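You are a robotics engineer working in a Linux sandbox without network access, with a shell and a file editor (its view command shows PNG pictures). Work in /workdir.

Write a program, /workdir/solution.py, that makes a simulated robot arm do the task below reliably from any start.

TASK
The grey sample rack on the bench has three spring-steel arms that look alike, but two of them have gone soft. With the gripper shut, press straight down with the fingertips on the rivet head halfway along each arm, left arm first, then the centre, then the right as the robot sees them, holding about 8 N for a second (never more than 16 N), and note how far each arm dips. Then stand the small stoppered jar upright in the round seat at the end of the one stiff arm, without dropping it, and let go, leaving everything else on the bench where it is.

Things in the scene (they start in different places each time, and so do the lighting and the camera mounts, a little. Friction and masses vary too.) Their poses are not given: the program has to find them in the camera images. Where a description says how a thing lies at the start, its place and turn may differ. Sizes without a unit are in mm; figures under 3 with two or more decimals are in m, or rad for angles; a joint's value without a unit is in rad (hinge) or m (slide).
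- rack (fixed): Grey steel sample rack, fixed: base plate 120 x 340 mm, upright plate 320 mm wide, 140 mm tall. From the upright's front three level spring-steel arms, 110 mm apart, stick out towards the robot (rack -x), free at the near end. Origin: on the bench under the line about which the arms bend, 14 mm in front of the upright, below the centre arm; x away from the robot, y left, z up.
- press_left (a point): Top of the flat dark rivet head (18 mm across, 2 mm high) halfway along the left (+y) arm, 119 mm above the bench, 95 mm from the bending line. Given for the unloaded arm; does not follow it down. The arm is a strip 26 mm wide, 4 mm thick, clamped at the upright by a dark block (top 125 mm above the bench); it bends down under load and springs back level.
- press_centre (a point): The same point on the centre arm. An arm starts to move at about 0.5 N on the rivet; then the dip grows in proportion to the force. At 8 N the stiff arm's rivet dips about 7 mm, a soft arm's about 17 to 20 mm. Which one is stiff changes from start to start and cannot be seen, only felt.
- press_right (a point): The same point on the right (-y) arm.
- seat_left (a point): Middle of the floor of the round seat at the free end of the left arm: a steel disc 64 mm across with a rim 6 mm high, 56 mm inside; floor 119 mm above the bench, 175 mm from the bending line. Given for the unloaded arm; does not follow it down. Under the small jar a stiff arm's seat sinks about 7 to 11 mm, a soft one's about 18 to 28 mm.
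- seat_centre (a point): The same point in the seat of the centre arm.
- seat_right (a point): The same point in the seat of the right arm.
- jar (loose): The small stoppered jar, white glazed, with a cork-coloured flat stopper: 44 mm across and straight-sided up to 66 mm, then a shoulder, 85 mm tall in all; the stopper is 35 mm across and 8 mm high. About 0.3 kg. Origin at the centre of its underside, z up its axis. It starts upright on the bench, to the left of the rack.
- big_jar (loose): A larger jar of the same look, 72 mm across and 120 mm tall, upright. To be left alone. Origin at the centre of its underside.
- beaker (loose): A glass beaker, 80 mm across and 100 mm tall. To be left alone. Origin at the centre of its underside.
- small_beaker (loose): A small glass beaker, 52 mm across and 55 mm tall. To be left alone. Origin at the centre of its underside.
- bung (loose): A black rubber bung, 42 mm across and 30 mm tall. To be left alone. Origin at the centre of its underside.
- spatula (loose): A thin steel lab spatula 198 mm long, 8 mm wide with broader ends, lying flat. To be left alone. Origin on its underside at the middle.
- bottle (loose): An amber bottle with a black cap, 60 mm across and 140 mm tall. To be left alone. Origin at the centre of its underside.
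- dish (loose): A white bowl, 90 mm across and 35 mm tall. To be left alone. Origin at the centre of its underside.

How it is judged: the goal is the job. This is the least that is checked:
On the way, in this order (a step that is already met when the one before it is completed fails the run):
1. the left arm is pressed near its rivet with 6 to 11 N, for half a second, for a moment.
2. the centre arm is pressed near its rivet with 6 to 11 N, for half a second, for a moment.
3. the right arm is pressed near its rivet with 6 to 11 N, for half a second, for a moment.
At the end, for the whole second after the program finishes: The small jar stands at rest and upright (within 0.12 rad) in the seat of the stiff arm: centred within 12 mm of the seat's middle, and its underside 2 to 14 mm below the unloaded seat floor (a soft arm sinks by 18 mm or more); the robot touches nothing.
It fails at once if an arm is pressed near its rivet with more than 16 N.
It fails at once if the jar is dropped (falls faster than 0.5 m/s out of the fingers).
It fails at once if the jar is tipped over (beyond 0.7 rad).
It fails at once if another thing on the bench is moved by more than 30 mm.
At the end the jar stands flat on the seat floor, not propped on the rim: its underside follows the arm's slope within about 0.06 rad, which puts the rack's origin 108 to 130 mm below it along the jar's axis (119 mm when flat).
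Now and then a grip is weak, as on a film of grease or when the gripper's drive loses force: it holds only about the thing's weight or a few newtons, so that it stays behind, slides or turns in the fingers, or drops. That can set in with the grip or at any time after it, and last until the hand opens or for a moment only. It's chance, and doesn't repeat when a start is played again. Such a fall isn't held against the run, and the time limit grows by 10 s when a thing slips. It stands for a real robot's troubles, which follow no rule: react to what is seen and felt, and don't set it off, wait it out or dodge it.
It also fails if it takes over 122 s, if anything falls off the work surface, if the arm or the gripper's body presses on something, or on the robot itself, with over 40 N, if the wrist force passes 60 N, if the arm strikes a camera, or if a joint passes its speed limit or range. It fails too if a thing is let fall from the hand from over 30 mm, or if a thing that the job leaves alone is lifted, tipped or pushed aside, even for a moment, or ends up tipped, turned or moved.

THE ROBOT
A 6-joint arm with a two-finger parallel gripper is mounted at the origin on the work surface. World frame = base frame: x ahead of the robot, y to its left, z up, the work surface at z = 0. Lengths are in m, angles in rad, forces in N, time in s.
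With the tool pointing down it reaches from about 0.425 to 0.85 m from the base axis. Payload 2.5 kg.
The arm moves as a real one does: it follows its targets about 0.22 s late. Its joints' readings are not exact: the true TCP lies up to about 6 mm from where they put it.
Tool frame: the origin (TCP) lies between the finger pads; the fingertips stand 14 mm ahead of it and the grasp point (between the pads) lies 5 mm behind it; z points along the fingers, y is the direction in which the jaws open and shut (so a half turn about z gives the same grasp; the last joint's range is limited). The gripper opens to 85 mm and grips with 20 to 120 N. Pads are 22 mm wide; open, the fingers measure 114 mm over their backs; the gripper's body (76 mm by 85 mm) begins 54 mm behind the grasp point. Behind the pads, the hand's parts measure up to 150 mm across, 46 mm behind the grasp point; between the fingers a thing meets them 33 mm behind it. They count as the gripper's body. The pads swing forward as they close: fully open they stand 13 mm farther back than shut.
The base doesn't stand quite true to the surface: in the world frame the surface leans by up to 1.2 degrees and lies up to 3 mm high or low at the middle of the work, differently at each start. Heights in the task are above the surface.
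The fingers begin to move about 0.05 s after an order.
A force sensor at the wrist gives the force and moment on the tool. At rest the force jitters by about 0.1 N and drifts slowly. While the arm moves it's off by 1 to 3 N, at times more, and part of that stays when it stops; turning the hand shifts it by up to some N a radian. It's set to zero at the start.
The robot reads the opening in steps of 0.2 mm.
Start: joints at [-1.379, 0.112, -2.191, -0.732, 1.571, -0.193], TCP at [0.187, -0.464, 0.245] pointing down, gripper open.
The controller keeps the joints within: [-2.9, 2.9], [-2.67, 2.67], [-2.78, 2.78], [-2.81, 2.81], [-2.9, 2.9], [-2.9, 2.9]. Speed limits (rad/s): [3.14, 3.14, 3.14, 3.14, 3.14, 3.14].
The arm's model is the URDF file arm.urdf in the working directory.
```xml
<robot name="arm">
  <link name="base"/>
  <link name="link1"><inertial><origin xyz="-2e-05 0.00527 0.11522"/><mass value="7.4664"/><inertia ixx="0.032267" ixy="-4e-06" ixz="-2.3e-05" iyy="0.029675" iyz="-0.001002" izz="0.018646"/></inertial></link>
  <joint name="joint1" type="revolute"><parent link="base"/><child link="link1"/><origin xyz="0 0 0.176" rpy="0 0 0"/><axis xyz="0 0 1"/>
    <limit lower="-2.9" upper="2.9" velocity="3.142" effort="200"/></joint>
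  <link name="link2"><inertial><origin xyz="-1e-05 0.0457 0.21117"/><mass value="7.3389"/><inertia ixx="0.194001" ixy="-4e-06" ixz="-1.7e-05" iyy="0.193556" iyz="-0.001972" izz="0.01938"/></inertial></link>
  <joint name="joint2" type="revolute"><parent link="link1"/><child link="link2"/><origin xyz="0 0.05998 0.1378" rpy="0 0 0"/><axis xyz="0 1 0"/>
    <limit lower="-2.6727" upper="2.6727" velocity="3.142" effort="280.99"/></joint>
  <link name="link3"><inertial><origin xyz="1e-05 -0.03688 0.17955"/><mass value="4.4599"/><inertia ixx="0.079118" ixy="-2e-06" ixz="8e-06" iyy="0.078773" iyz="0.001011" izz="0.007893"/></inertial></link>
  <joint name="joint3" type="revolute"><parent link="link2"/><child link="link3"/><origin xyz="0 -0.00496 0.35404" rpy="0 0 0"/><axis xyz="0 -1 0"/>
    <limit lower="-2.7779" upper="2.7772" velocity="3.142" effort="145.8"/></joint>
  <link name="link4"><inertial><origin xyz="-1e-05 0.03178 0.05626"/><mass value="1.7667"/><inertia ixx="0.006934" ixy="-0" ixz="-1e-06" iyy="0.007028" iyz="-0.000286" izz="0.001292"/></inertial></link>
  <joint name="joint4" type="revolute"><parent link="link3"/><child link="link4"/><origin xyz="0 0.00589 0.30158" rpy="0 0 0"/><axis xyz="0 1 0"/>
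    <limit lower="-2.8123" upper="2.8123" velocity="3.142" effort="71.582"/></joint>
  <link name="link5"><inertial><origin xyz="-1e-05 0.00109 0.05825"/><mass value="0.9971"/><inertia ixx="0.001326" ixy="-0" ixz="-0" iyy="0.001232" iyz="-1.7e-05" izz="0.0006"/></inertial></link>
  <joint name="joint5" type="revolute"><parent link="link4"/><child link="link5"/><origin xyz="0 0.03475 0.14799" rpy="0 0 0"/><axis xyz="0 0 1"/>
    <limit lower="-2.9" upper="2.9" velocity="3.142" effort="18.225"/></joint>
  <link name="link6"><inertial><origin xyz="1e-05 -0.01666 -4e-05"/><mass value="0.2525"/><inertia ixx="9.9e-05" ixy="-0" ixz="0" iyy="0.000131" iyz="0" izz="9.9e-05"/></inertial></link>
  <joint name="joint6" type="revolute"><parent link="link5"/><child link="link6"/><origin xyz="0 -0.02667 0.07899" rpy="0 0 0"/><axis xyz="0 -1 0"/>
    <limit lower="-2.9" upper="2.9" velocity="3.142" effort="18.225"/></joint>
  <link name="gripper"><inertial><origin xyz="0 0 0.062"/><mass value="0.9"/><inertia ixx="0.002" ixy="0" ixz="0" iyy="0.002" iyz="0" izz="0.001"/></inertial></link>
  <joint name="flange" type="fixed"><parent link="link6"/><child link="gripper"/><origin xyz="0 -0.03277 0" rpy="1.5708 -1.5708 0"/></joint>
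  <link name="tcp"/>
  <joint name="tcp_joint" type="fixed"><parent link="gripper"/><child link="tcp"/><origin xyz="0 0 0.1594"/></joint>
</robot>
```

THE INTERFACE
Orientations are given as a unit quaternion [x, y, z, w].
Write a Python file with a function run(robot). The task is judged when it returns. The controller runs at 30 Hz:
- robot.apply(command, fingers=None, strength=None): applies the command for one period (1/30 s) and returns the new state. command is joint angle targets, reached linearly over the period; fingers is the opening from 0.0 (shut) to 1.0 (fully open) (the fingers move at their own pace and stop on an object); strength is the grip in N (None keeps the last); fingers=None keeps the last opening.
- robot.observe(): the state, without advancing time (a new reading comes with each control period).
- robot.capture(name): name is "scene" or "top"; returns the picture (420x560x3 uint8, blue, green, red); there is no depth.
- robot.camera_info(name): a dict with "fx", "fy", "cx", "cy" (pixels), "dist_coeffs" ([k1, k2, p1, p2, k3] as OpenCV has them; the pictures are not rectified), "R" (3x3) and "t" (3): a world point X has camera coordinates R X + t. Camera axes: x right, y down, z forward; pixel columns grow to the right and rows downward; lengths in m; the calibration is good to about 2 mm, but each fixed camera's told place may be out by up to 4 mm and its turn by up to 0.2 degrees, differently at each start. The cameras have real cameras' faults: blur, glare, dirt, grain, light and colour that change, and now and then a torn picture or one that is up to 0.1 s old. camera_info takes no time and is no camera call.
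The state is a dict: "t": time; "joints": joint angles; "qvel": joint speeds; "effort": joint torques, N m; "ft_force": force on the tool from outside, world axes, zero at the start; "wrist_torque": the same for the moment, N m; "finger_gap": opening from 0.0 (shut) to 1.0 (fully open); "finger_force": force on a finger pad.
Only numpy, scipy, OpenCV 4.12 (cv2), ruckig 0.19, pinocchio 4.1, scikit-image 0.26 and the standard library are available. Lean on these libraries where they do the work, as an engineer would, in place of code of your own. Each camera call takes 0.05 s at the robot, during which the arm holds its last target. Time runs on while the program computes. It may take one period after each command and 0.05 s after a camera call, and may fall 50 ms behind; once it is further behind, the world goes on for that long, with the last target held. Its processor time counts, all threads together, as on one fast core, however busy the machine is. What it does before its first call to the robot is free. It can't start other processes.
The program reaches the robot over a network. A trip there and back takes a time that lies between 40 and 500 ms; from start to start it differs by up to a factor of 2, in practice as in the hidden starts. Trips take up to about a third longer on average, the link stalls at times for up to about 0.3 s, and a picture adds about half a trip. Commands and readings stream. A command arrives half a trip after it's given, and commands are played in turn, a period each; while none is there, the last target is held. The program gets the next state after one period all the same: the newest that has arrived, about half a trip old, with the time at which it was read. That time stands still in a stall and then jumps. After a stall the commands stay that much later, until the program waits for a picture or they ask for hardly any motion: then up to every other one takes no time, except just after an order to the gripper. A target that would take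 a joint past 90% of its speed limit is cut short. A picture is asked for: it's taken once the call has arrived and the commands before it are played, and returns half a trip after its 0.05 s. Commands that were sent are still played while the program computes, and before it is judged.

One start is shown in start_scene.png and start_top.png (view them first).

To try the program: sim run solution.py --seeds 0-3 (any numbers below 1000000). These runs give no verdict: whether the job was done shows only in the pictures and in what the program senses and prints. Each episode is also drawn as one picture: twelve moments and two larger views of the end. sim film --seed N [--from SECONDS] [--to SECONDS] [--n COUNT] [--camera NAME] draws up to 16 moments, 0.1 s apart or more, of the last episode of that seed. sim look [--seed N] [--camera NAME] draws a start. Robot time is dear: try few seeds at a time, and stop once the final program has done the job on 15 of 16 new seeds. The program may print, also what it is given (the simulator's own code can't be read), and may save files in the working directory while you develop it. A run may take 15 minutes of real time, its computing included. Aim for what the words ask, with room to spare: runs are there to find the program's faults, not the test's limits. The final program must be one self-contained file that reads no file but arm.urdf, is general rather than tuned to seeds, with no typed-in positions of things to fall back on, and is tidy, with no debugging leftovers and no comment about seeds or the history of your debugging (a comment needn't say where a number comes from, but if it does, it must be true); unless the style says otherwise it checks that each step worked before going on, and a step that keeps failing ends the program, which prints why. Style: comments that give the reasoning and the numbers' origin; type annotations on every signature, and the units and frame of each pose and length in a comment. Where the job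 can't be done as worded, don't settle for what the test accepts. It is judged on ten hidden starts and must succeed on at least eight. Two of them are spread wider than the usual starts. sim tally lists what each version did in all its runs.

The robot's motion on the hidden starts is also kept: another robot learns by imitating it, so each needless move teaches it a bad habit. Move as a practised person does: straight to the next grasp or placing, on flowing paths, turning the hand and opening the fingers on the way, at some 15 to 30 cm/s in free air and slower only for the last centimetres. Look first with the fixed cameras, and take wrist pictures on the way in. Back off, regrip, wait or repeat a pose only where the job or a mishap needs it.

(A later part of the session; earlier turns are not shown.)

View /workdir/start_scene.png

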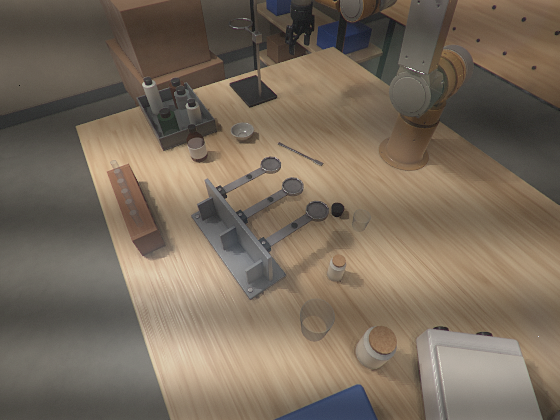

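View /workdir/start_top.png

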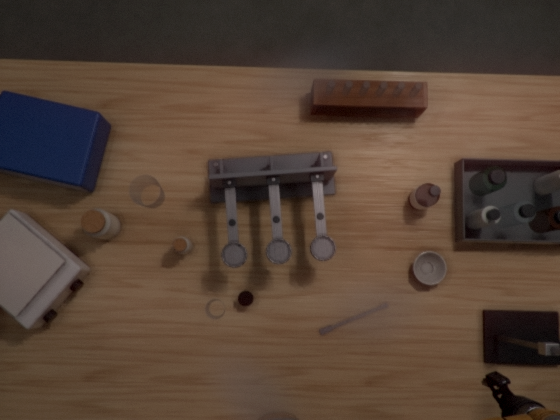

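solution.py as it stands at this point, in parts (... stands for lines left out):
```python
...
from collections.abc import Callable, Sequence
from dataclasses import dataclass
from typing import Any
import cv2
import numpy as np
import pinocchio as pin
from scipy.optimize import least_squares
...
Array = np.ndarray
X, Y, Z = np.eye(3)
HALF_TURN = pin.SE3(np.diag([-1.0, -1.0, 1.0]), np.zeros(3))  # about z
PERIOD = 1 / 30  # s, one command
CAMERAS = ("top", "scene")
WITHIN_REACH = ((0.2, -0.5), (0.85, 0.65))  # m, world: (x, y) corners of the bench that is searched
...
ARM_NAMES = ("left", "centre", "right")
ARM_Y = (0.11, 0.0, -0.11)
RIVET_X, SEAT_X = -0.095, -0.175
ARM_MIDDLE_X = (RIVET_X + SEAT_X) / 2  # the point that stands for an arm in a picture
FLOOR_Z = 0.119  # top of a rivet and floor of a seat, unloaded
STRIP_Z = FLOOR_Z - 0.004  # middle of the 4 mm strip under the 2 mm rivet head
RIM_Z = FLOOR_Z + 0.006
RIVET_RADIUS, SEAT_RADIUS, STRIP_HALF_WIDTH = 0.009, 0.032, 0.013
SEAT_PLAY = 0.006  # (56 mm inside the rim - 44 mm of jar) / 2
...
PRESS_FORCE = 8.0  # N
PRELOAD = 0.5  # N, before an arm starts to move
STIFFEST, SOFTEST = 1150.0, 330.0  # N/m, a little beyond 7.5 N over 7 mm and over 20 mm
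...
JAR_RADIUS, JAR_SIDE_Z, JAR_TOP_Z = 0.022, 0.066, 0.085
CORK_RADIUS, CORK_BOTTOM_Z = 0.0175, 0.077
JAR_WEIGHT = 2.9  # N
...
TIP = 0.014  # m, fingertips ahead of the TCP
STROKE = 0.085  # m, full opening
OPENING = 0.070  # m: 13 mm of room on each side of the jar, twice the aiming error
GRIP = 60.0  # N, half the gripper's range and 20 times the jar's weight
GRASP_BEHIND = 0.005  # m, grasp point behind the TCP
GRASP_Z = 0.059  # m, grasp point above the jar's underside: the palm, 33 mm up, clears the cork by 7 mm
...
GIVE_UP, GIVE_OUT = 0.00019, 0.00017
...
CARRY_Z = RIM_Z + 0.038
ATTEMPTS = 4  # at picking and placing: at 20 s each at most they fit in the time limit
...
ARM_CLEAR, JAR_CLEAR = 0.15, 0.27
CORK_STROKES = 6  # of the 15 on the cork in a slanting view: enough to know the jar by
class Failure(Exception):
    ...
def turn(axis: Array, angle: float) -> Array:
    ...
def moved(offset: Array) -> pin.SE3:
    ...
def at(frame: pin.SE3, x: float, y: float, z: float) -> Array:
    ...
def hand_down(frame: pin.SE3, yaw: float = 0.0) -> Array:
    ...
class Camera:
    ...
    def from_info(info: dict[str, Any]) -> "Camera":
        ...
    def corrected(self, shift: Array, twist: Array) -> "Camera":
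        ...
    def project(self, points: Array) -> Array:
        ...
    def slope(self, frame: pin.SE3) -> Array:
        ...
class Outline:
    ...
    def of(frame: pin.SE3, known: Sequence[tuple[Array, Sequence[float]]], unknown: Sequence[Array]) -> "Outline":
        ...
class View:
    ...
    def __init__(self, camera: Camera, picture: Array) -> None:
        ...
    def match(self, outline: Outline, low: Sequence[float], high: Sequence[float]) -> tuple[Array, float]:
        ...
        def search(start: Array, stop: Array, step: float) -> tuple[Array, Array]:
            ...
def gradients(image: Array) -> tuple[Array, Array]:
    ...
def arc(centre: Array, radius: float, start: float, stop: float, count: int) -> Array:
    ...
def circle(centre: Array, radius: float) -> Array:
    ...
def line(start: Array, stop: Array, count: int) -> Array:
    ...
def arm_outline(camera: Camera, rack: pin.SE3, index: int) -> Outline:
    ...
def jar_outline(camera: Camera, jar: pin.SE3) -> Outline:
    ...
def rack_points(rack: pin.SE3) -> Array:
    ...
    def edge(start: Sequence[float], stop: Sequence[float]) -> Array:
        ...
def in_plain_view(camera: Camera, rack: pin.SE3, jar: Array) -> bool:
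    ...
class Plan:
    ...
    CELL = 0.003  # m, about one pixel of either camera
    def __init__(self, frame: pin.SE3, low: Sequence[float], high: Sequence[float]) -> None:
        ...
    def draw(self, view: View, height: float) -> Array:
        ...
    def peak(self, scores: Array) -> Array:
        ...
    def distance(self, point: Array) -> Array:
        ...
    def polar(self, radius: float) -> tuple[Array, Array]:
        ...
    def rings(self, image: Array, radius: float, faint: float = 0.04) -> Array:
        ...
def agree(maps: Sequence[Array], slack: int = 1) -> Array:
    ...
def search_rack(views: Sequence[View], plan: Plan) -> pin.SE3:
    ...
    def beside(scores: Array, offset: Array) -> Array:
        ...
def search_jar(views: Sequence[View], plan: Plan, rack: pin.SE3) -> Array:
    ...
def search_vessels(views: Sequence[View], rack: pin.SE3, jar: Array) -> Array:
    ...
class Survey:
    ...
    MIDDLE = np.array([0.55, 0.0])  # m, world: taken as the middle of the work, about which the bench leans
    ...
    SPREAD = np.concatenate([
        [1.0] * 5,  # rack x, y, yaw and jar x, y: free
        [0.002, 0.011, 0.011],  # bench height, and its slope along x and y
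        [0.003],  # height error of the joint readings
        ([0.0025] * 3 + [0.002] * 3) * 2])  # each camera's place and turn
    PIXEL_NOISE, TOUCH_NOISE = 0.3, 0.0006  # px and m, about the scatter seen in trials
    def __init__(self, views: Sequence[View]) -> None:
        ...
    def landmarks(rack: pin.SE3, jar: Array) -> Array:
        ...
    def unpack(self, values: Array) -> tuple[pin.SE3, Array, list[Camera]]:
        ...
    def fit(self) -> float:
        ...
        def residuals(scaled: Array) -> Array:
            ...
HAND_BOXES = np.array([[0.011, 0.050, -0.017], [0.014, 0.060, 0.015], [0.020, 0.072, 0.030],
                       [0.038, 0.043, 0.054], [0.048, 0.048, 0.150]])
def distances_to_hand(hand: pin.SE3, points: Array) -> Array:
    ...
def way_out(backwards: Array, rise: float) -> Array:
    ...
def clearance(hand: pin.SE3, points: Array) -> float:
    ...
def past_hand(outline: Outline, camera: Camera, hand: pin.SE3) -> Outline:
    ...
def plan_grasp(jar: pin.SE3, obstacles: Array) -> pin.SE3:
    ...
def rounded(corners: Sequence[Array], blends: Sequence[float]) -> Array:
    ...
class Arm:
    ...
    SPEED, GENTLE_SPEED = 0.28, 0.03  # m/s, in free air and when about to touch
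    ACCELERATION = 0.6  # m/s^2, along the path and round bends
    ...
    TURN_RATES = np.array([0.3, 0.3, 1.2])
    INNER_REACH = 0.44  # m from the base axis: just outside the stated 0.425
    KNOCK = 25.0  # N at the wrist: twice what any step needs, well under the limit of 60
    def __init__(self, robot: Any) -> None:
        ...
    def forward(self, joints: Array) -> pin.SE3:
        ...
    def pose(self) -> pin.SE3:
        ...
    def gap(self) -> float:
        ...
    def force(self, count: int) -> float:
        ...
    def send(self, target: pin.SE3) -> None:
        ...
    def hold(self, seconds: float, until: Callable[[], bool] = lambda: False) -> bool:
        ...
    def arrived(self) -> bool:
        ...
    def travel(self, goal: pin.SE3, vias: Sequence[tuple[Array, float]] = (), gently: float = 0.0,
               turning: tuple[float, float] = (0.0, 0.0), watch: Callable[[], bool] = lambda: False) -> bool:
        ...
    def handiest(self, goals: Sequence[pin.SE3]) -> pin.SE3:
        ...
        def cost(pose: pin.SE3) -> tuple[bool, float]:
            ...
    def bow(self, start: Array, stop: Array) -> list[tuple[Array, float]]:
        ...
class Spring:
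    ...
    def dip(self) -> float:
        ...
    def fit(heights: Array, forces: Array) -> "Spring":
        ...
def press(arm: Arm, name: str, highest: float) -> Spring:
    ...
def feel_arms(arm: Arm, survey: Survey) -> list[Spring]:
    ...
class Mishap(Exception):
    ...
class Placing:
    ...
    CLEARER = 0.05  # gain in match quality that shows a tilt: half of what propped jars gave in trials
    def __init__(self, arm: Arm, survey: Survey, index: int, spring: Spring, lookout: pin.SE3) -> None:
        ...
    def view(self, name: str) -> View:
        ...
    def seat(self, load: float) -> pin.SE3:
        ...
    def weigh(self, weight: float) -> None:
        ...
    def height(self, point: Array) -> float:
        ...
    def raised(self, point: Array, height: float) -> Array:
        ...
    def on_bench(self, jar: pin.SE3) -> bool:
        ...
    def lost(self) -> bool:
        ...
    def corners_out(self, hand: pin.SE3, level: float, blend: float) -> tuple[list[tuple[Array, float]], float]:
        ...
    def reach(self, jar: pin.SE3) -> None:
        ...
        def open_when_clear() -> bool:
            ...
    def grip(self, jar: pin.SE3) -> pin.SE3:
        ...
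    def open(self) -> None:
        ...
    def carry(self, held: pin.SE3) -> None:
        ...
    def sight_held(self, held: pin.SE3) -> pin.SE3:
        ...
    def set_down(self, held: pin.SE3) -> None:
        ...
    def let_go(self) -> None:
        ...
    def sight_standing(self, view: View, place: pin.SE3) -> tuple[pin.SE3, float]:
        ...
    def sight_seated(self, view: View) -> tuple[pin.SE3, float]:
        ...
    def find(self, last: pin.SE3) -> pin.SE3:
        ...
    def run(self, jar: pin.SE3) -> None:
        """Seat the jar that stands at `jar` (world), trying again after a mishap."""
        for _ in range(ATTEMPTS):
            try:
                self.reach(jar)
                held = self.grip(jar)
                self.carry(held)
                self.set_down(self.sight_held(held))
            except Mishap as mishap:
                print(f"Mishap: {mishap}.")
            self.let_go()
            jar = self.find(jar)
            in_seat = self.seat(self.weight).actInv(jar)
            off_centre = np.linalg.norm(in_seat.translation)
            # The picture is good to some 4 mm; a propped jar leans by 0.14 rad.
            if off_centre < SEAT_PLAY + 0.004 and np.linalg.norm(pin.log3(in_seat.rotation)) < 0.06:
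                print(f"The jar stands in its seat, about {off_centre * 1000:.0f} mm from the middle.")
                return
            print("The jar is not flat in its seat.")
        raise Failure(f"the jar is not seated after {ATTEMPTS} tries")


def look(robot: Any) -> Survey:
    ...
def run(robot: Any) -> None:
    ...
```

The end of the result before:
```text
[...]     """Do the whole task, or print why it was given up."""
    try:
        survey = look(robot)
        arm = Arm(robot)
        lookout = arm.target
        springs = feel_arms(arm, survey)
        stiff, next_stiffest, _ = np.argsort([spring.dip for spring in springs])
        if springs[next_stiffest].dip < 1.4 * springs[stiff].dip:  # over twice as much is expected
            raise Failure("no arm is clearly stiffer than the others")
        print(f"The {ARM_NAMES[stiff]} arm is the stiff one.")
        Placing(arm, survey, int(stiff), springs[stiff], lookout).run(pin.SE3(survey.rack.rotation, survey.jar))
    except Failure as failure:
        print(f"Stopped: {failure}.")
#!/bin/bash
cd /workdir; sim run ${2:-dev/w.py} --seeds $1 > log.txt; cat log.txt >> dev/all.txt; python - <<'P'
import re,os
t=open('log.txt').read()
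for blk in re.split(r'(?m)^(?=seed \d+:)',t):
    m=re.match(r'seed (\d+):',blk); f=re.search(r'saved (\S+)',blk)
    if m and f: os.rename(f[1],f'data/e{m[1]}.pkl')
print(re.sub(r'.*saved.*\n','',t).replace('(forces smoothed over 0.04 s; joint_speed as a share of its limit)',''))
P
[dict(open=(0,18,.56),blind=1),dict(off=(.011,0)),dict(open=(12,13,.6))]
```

```bash
cd /workdir && python - <<'P'
s=open('solution.py').read()
s=s.replace('''            print("The jar is not flat in its seat.")
''','''            print("The jar is on the bench." if self.on_bench(jar) else "The jar is not flat in its seat.")
''')
open('solution.py','w').write(s)
P
echo '[]' > dev/plan.txt; md5sum solution.py; sim run solution.py --seeds 100-103 | tee -a dev/final.txt
```

```text
1b026d722ef19484dc7c8e14bb4cb550  solution.py
seed 100: ran (29.73 s, 0.19 s of it while the program computed)
  peaks (forces smoothed over 0.04 s; joint_speed as a share of its limit): {'wrist_N': 9.9, 'joint_speed': 0.31}
  printed:
    The left arm dips 15.6 mm under 8 N.
    The centre arm dips 7.4 mm under 8 N.
    The right arm dips 17.2 mm under 8 N.
    The centre arm is the stiff one.
    Above the seat the jar is seen [-2.3 -0.7  0.6] mm from where it was expected.
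    The jar stands in its seat, about 1 mm from the middle.
seed 101: ran (30.22 s, 0.17 s of it while the program computed)
  peaks (forces smoothed over 0.04 s; joint_speed as a share of its limit): {'wrist_N': 8.96, 'joint_speed': 0.28}
  printed:
    The left arm dips 16.6 mm under 8 N.
    The centre arm dips 14.0 mm under 8 N.
    The right arm dips 6.9 mm under 8 N.
    The right arm is the stiff one.
    Above the seat the jar is seen [-0.7  3.4 -2.8] mm from where it was expected.
    The jar stands in its seat, about 2 mm from the middle.
seed 102: ran (27.43 s, 0.18 s of it while the program computed)
  peaks (forces smoothed over 0.04 s; joint_speed as a share of its limit): {'wrist_N': 9.49, 'joint_speed': 0.33}
  printed:
    The left arm dips 17.7 mm under 8 N.
    The centre arm dips 7.3 mm under 8 N.
    The right arm dips 15.1 mm under 8 N.
    The centre arm is the stiff one.
    Above the seat the jar is seen [-2.3  1.5 -1.1] mm from where it was expected.
    The jar stands in its seat, about 2 mm from the middle.
seed 103: ran (27.25 s, 0.16 s of it while the program computed)
  peaks (forces smoothed over 0.04 s; joint_speed as a share of its limit): {'wrist_N': 8.67, 'joint_speed': 0.29}
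  printed:
    The left arm dips 7.2 mm under 8 N.
    The centre arm dips 15.1 mm under 8 N.
    The right arm dips 17.5 mm under 8 N.
    The left arm is the stiff one.
    Above the seat the jar is seen [ 0.6  0.3 -0.2] mm from where it was expected.
    The jar stands in its seat, about 2 mm from the middle.
seed 100 drawn, picture: /workdir/pics/film_89_100.png
seed 101 drawn, picture: /workdir/pics/film_89_101.png
seed 102 drawn, picture: /workdir/pics/film_89_102.png
seed 103 drawn, picture: /workdir/pics/film_89_103.png
4 run
```

View /workdir/pics/film_89_100.png

View /workdir/pics/film_89_101.png

View /workdir/pics/film_89_102.png

View /workdir/pics/film_89_103.png

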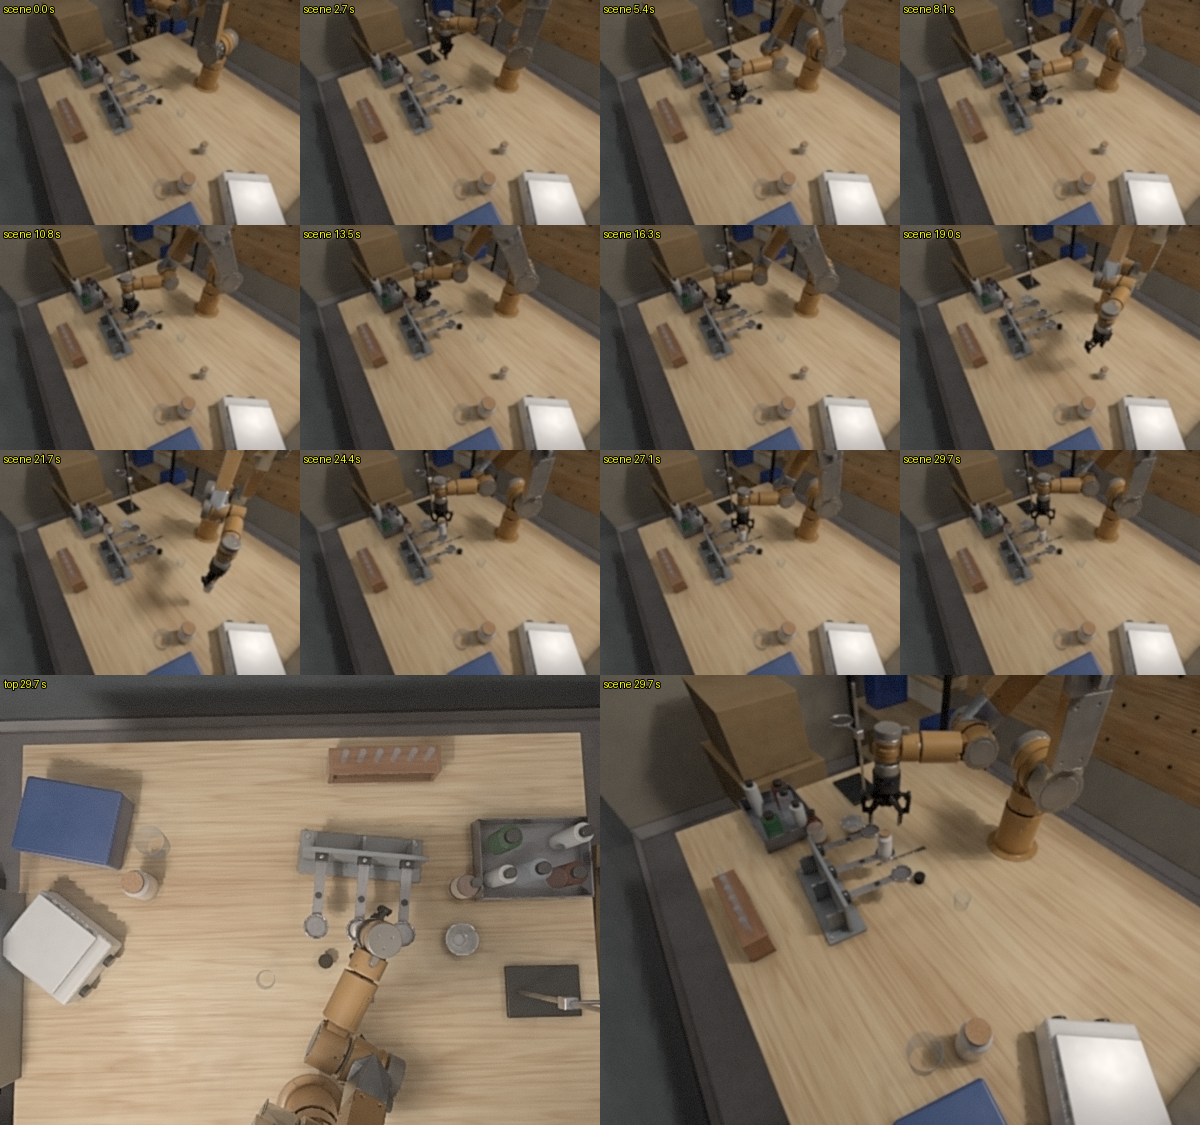

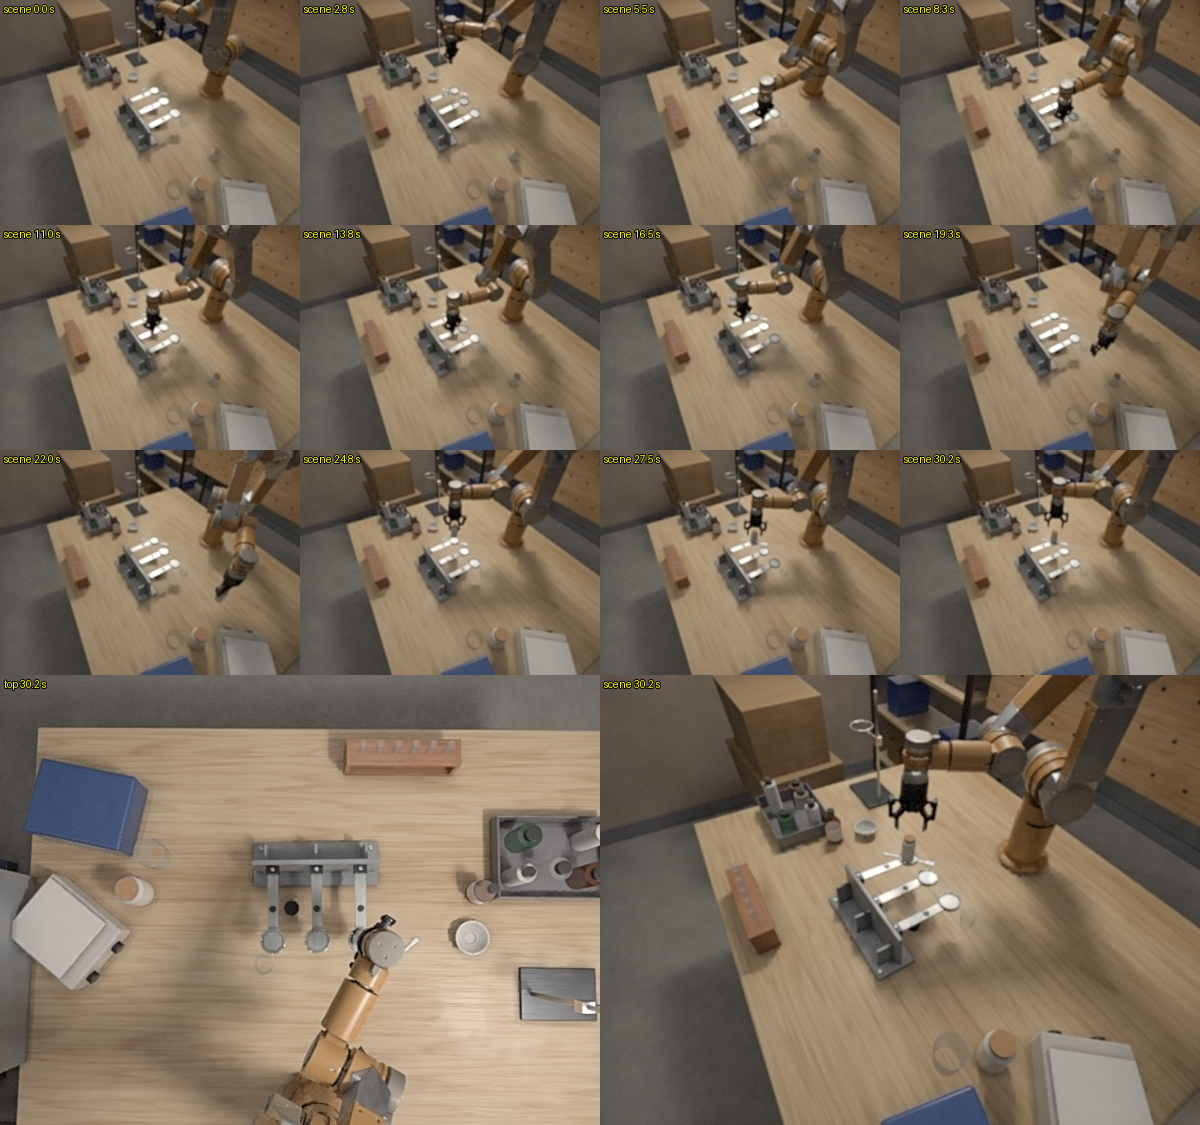

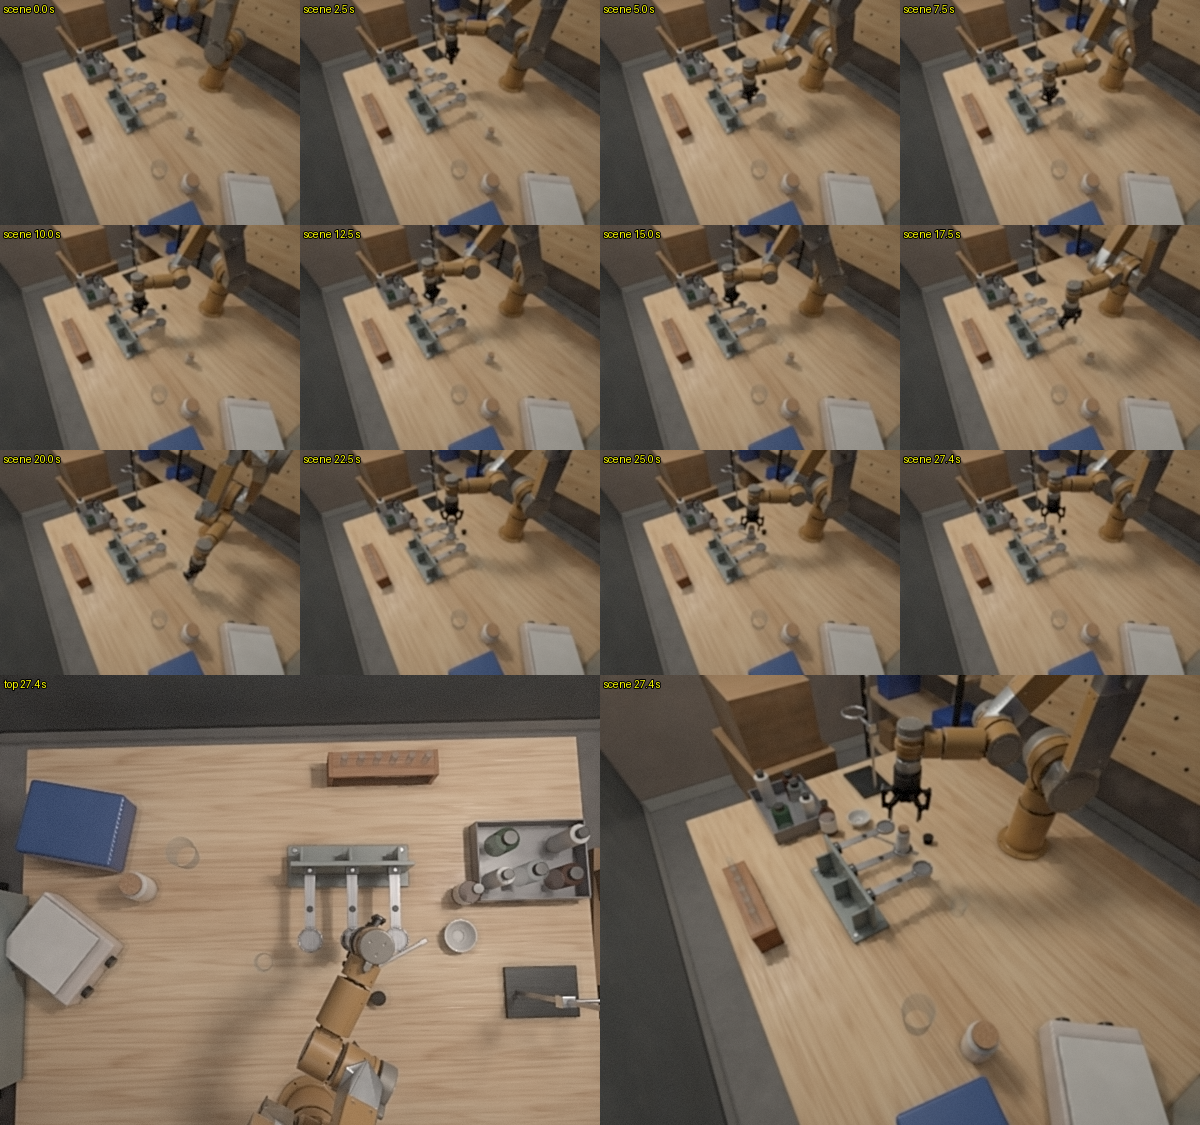

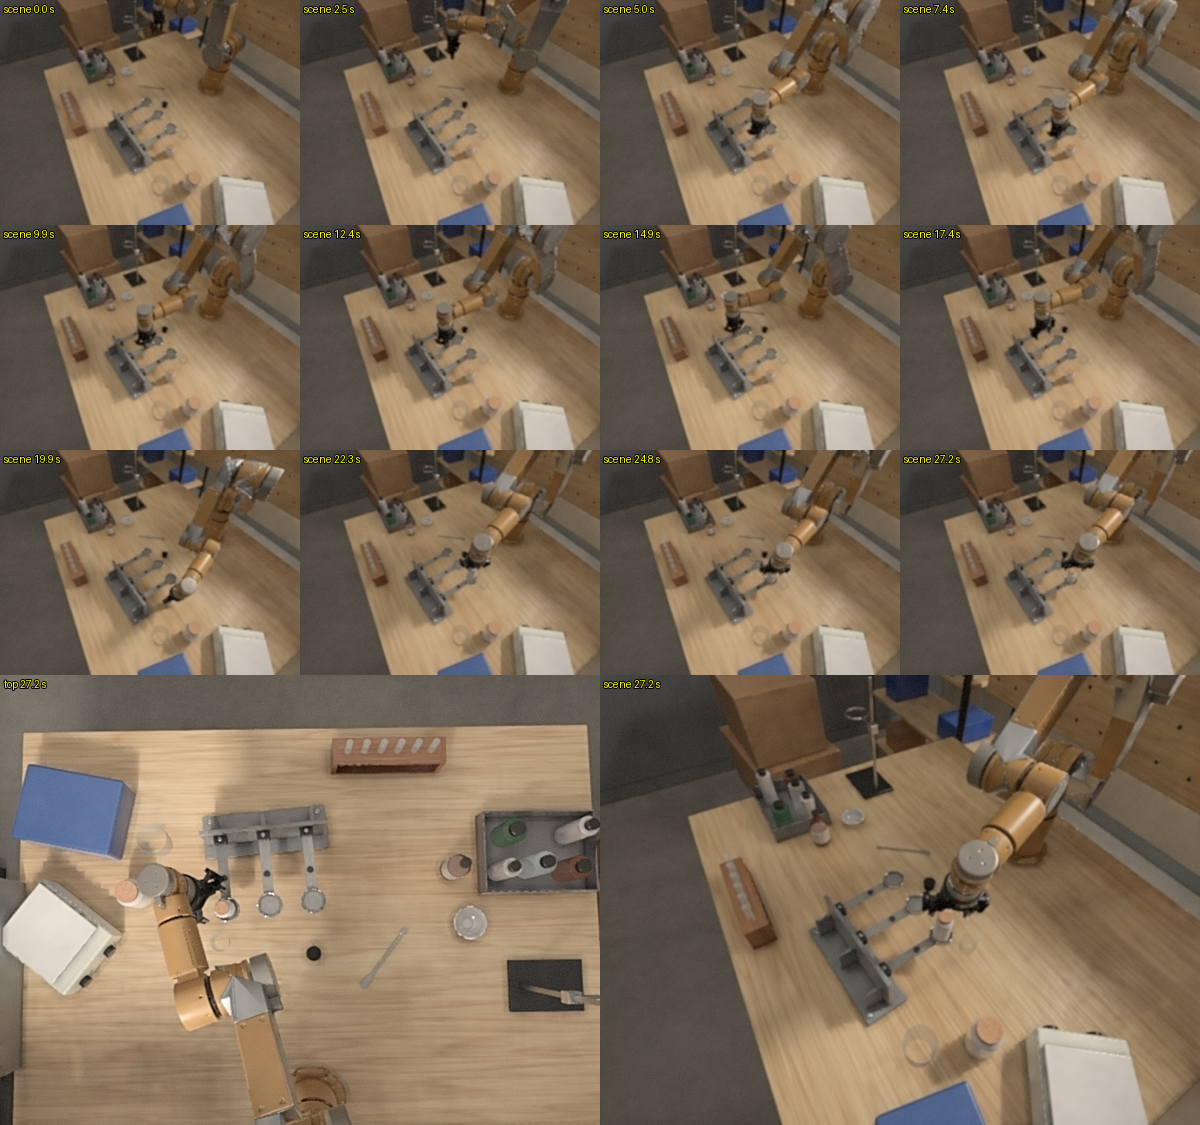

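```bash
cd /workdir && sim run solution.py --seeds 104-107 | tee -a dev/final.txt
```

```text
seed 104: ran (28.78 s, 0.19 s of it while the program computed)
  peaks (forces smoothed over 0.04 s; joint_speed as a share of its limit): {'wrist_N': 8.81, 'joint_speed': 0.3}
  printed:
    The left arm dips 17.5 mm under 8 N.
    The centre arm dips 7.5 mm under 8 N.
    The right arm dips 15.9 mm under 8 N.
    The centre arm is the stiff one.
    Above the seat the jar is seen [-1.7  0.3 -0.2] mm from where it was expected.
    The jar stands in its seat, about 2 mm from the middle.
seed 105: ran (29.68 s, 0.2 s of it while the program computed)
  peaks (forces smoothed over 0.04 s; joint_speed as a share of its limit): {'wrist_N': 8.72, 'joint_speed': 0.27}
  printed:
    The left arm dips 16.0 mm under 8 N.
    The centre arm dips 16.8 mm under 8 N.
    The right arm dips 7.1 mm under 8 N.
    The right arm is the stiff one.
    Above the seat the jar is seen [-0.6  1.1 -0.9] mm from where it was expected.
    The jar stands in its seat, about 1 mm from the middle.
seed 106: ran (28.91 s, 0.17 s of it while the program computed)
  peaks (forces smoothed over 0.04 s; joint_speed as a share of its limit): {'wrist_N': 9.39, 'joint_speed': 0.29}
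  printed:
    The left arm dips 16.8 mm under 8 N.
    The centre arm dips 7.5 mm under 8 N.
    The right arm dips 15.6 mm under 8 N.
    The centre arm is the stiff one.
    Above the seat the jar is seen [-0.7  1.6 -1.2] mm from where it was expected.
    The jar stands in its seat, about 1 mm from the middle.
seed 107: ran (26.74 s, 0.19 s of it while the program computed)
  peaks (forces smoothed over 0.04 s; joint_speed as a share of its limit): {'wrist_N': 9.66, 'joint_speed': 0.28}
  printed:
    The left arm dips 7.3 mm under 8 N.
    The centre arm dips 16.6 mm under 8 N.
    The right arm dips 17.1 mm under 8 N.
    The left arm is the stiff one.
    Above the seat the jar is seen [ 2.6  0.4 -0.3] mm from where it was expected.
    The jar stands in its seat, about 4 mm from the middle.
seed 104 drawn, picture: /workdir/pics/film_93_104.png
seed 105 drawn, picture: /workdir/pics/film_93_105.png
seed 106 drawn, picture: /workdir/pics/film_93_106.png
seed 107 drawn, picture: /workdir/pics/film_93_107.png
4 run
```

```bash
cd /workdir && cat > dev/ends.py <<'P'
import sys,glob,cv2,numpy as np
rows=[]
for s in sys.argv[1:]:
    f=sorted(glob.glob(f'pics/film_*_{s}.png'))[-1]
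    im=cv2.imread(f)
    first=cv2.resize(im[:225,:300],(600,450),interpolation=cv2.INTER_CUBIC)
    row=np.hstack([first,im[675:]])
    cv2.putText(row,s,(10,440),0,1,(0,255,255),2); rows.append(row)
cv2.imwrite('pics/ends.png',np.vstack(rows))
P
python dev/ends.py 104 105 106 107
```

View /workdir/pics/ends.png

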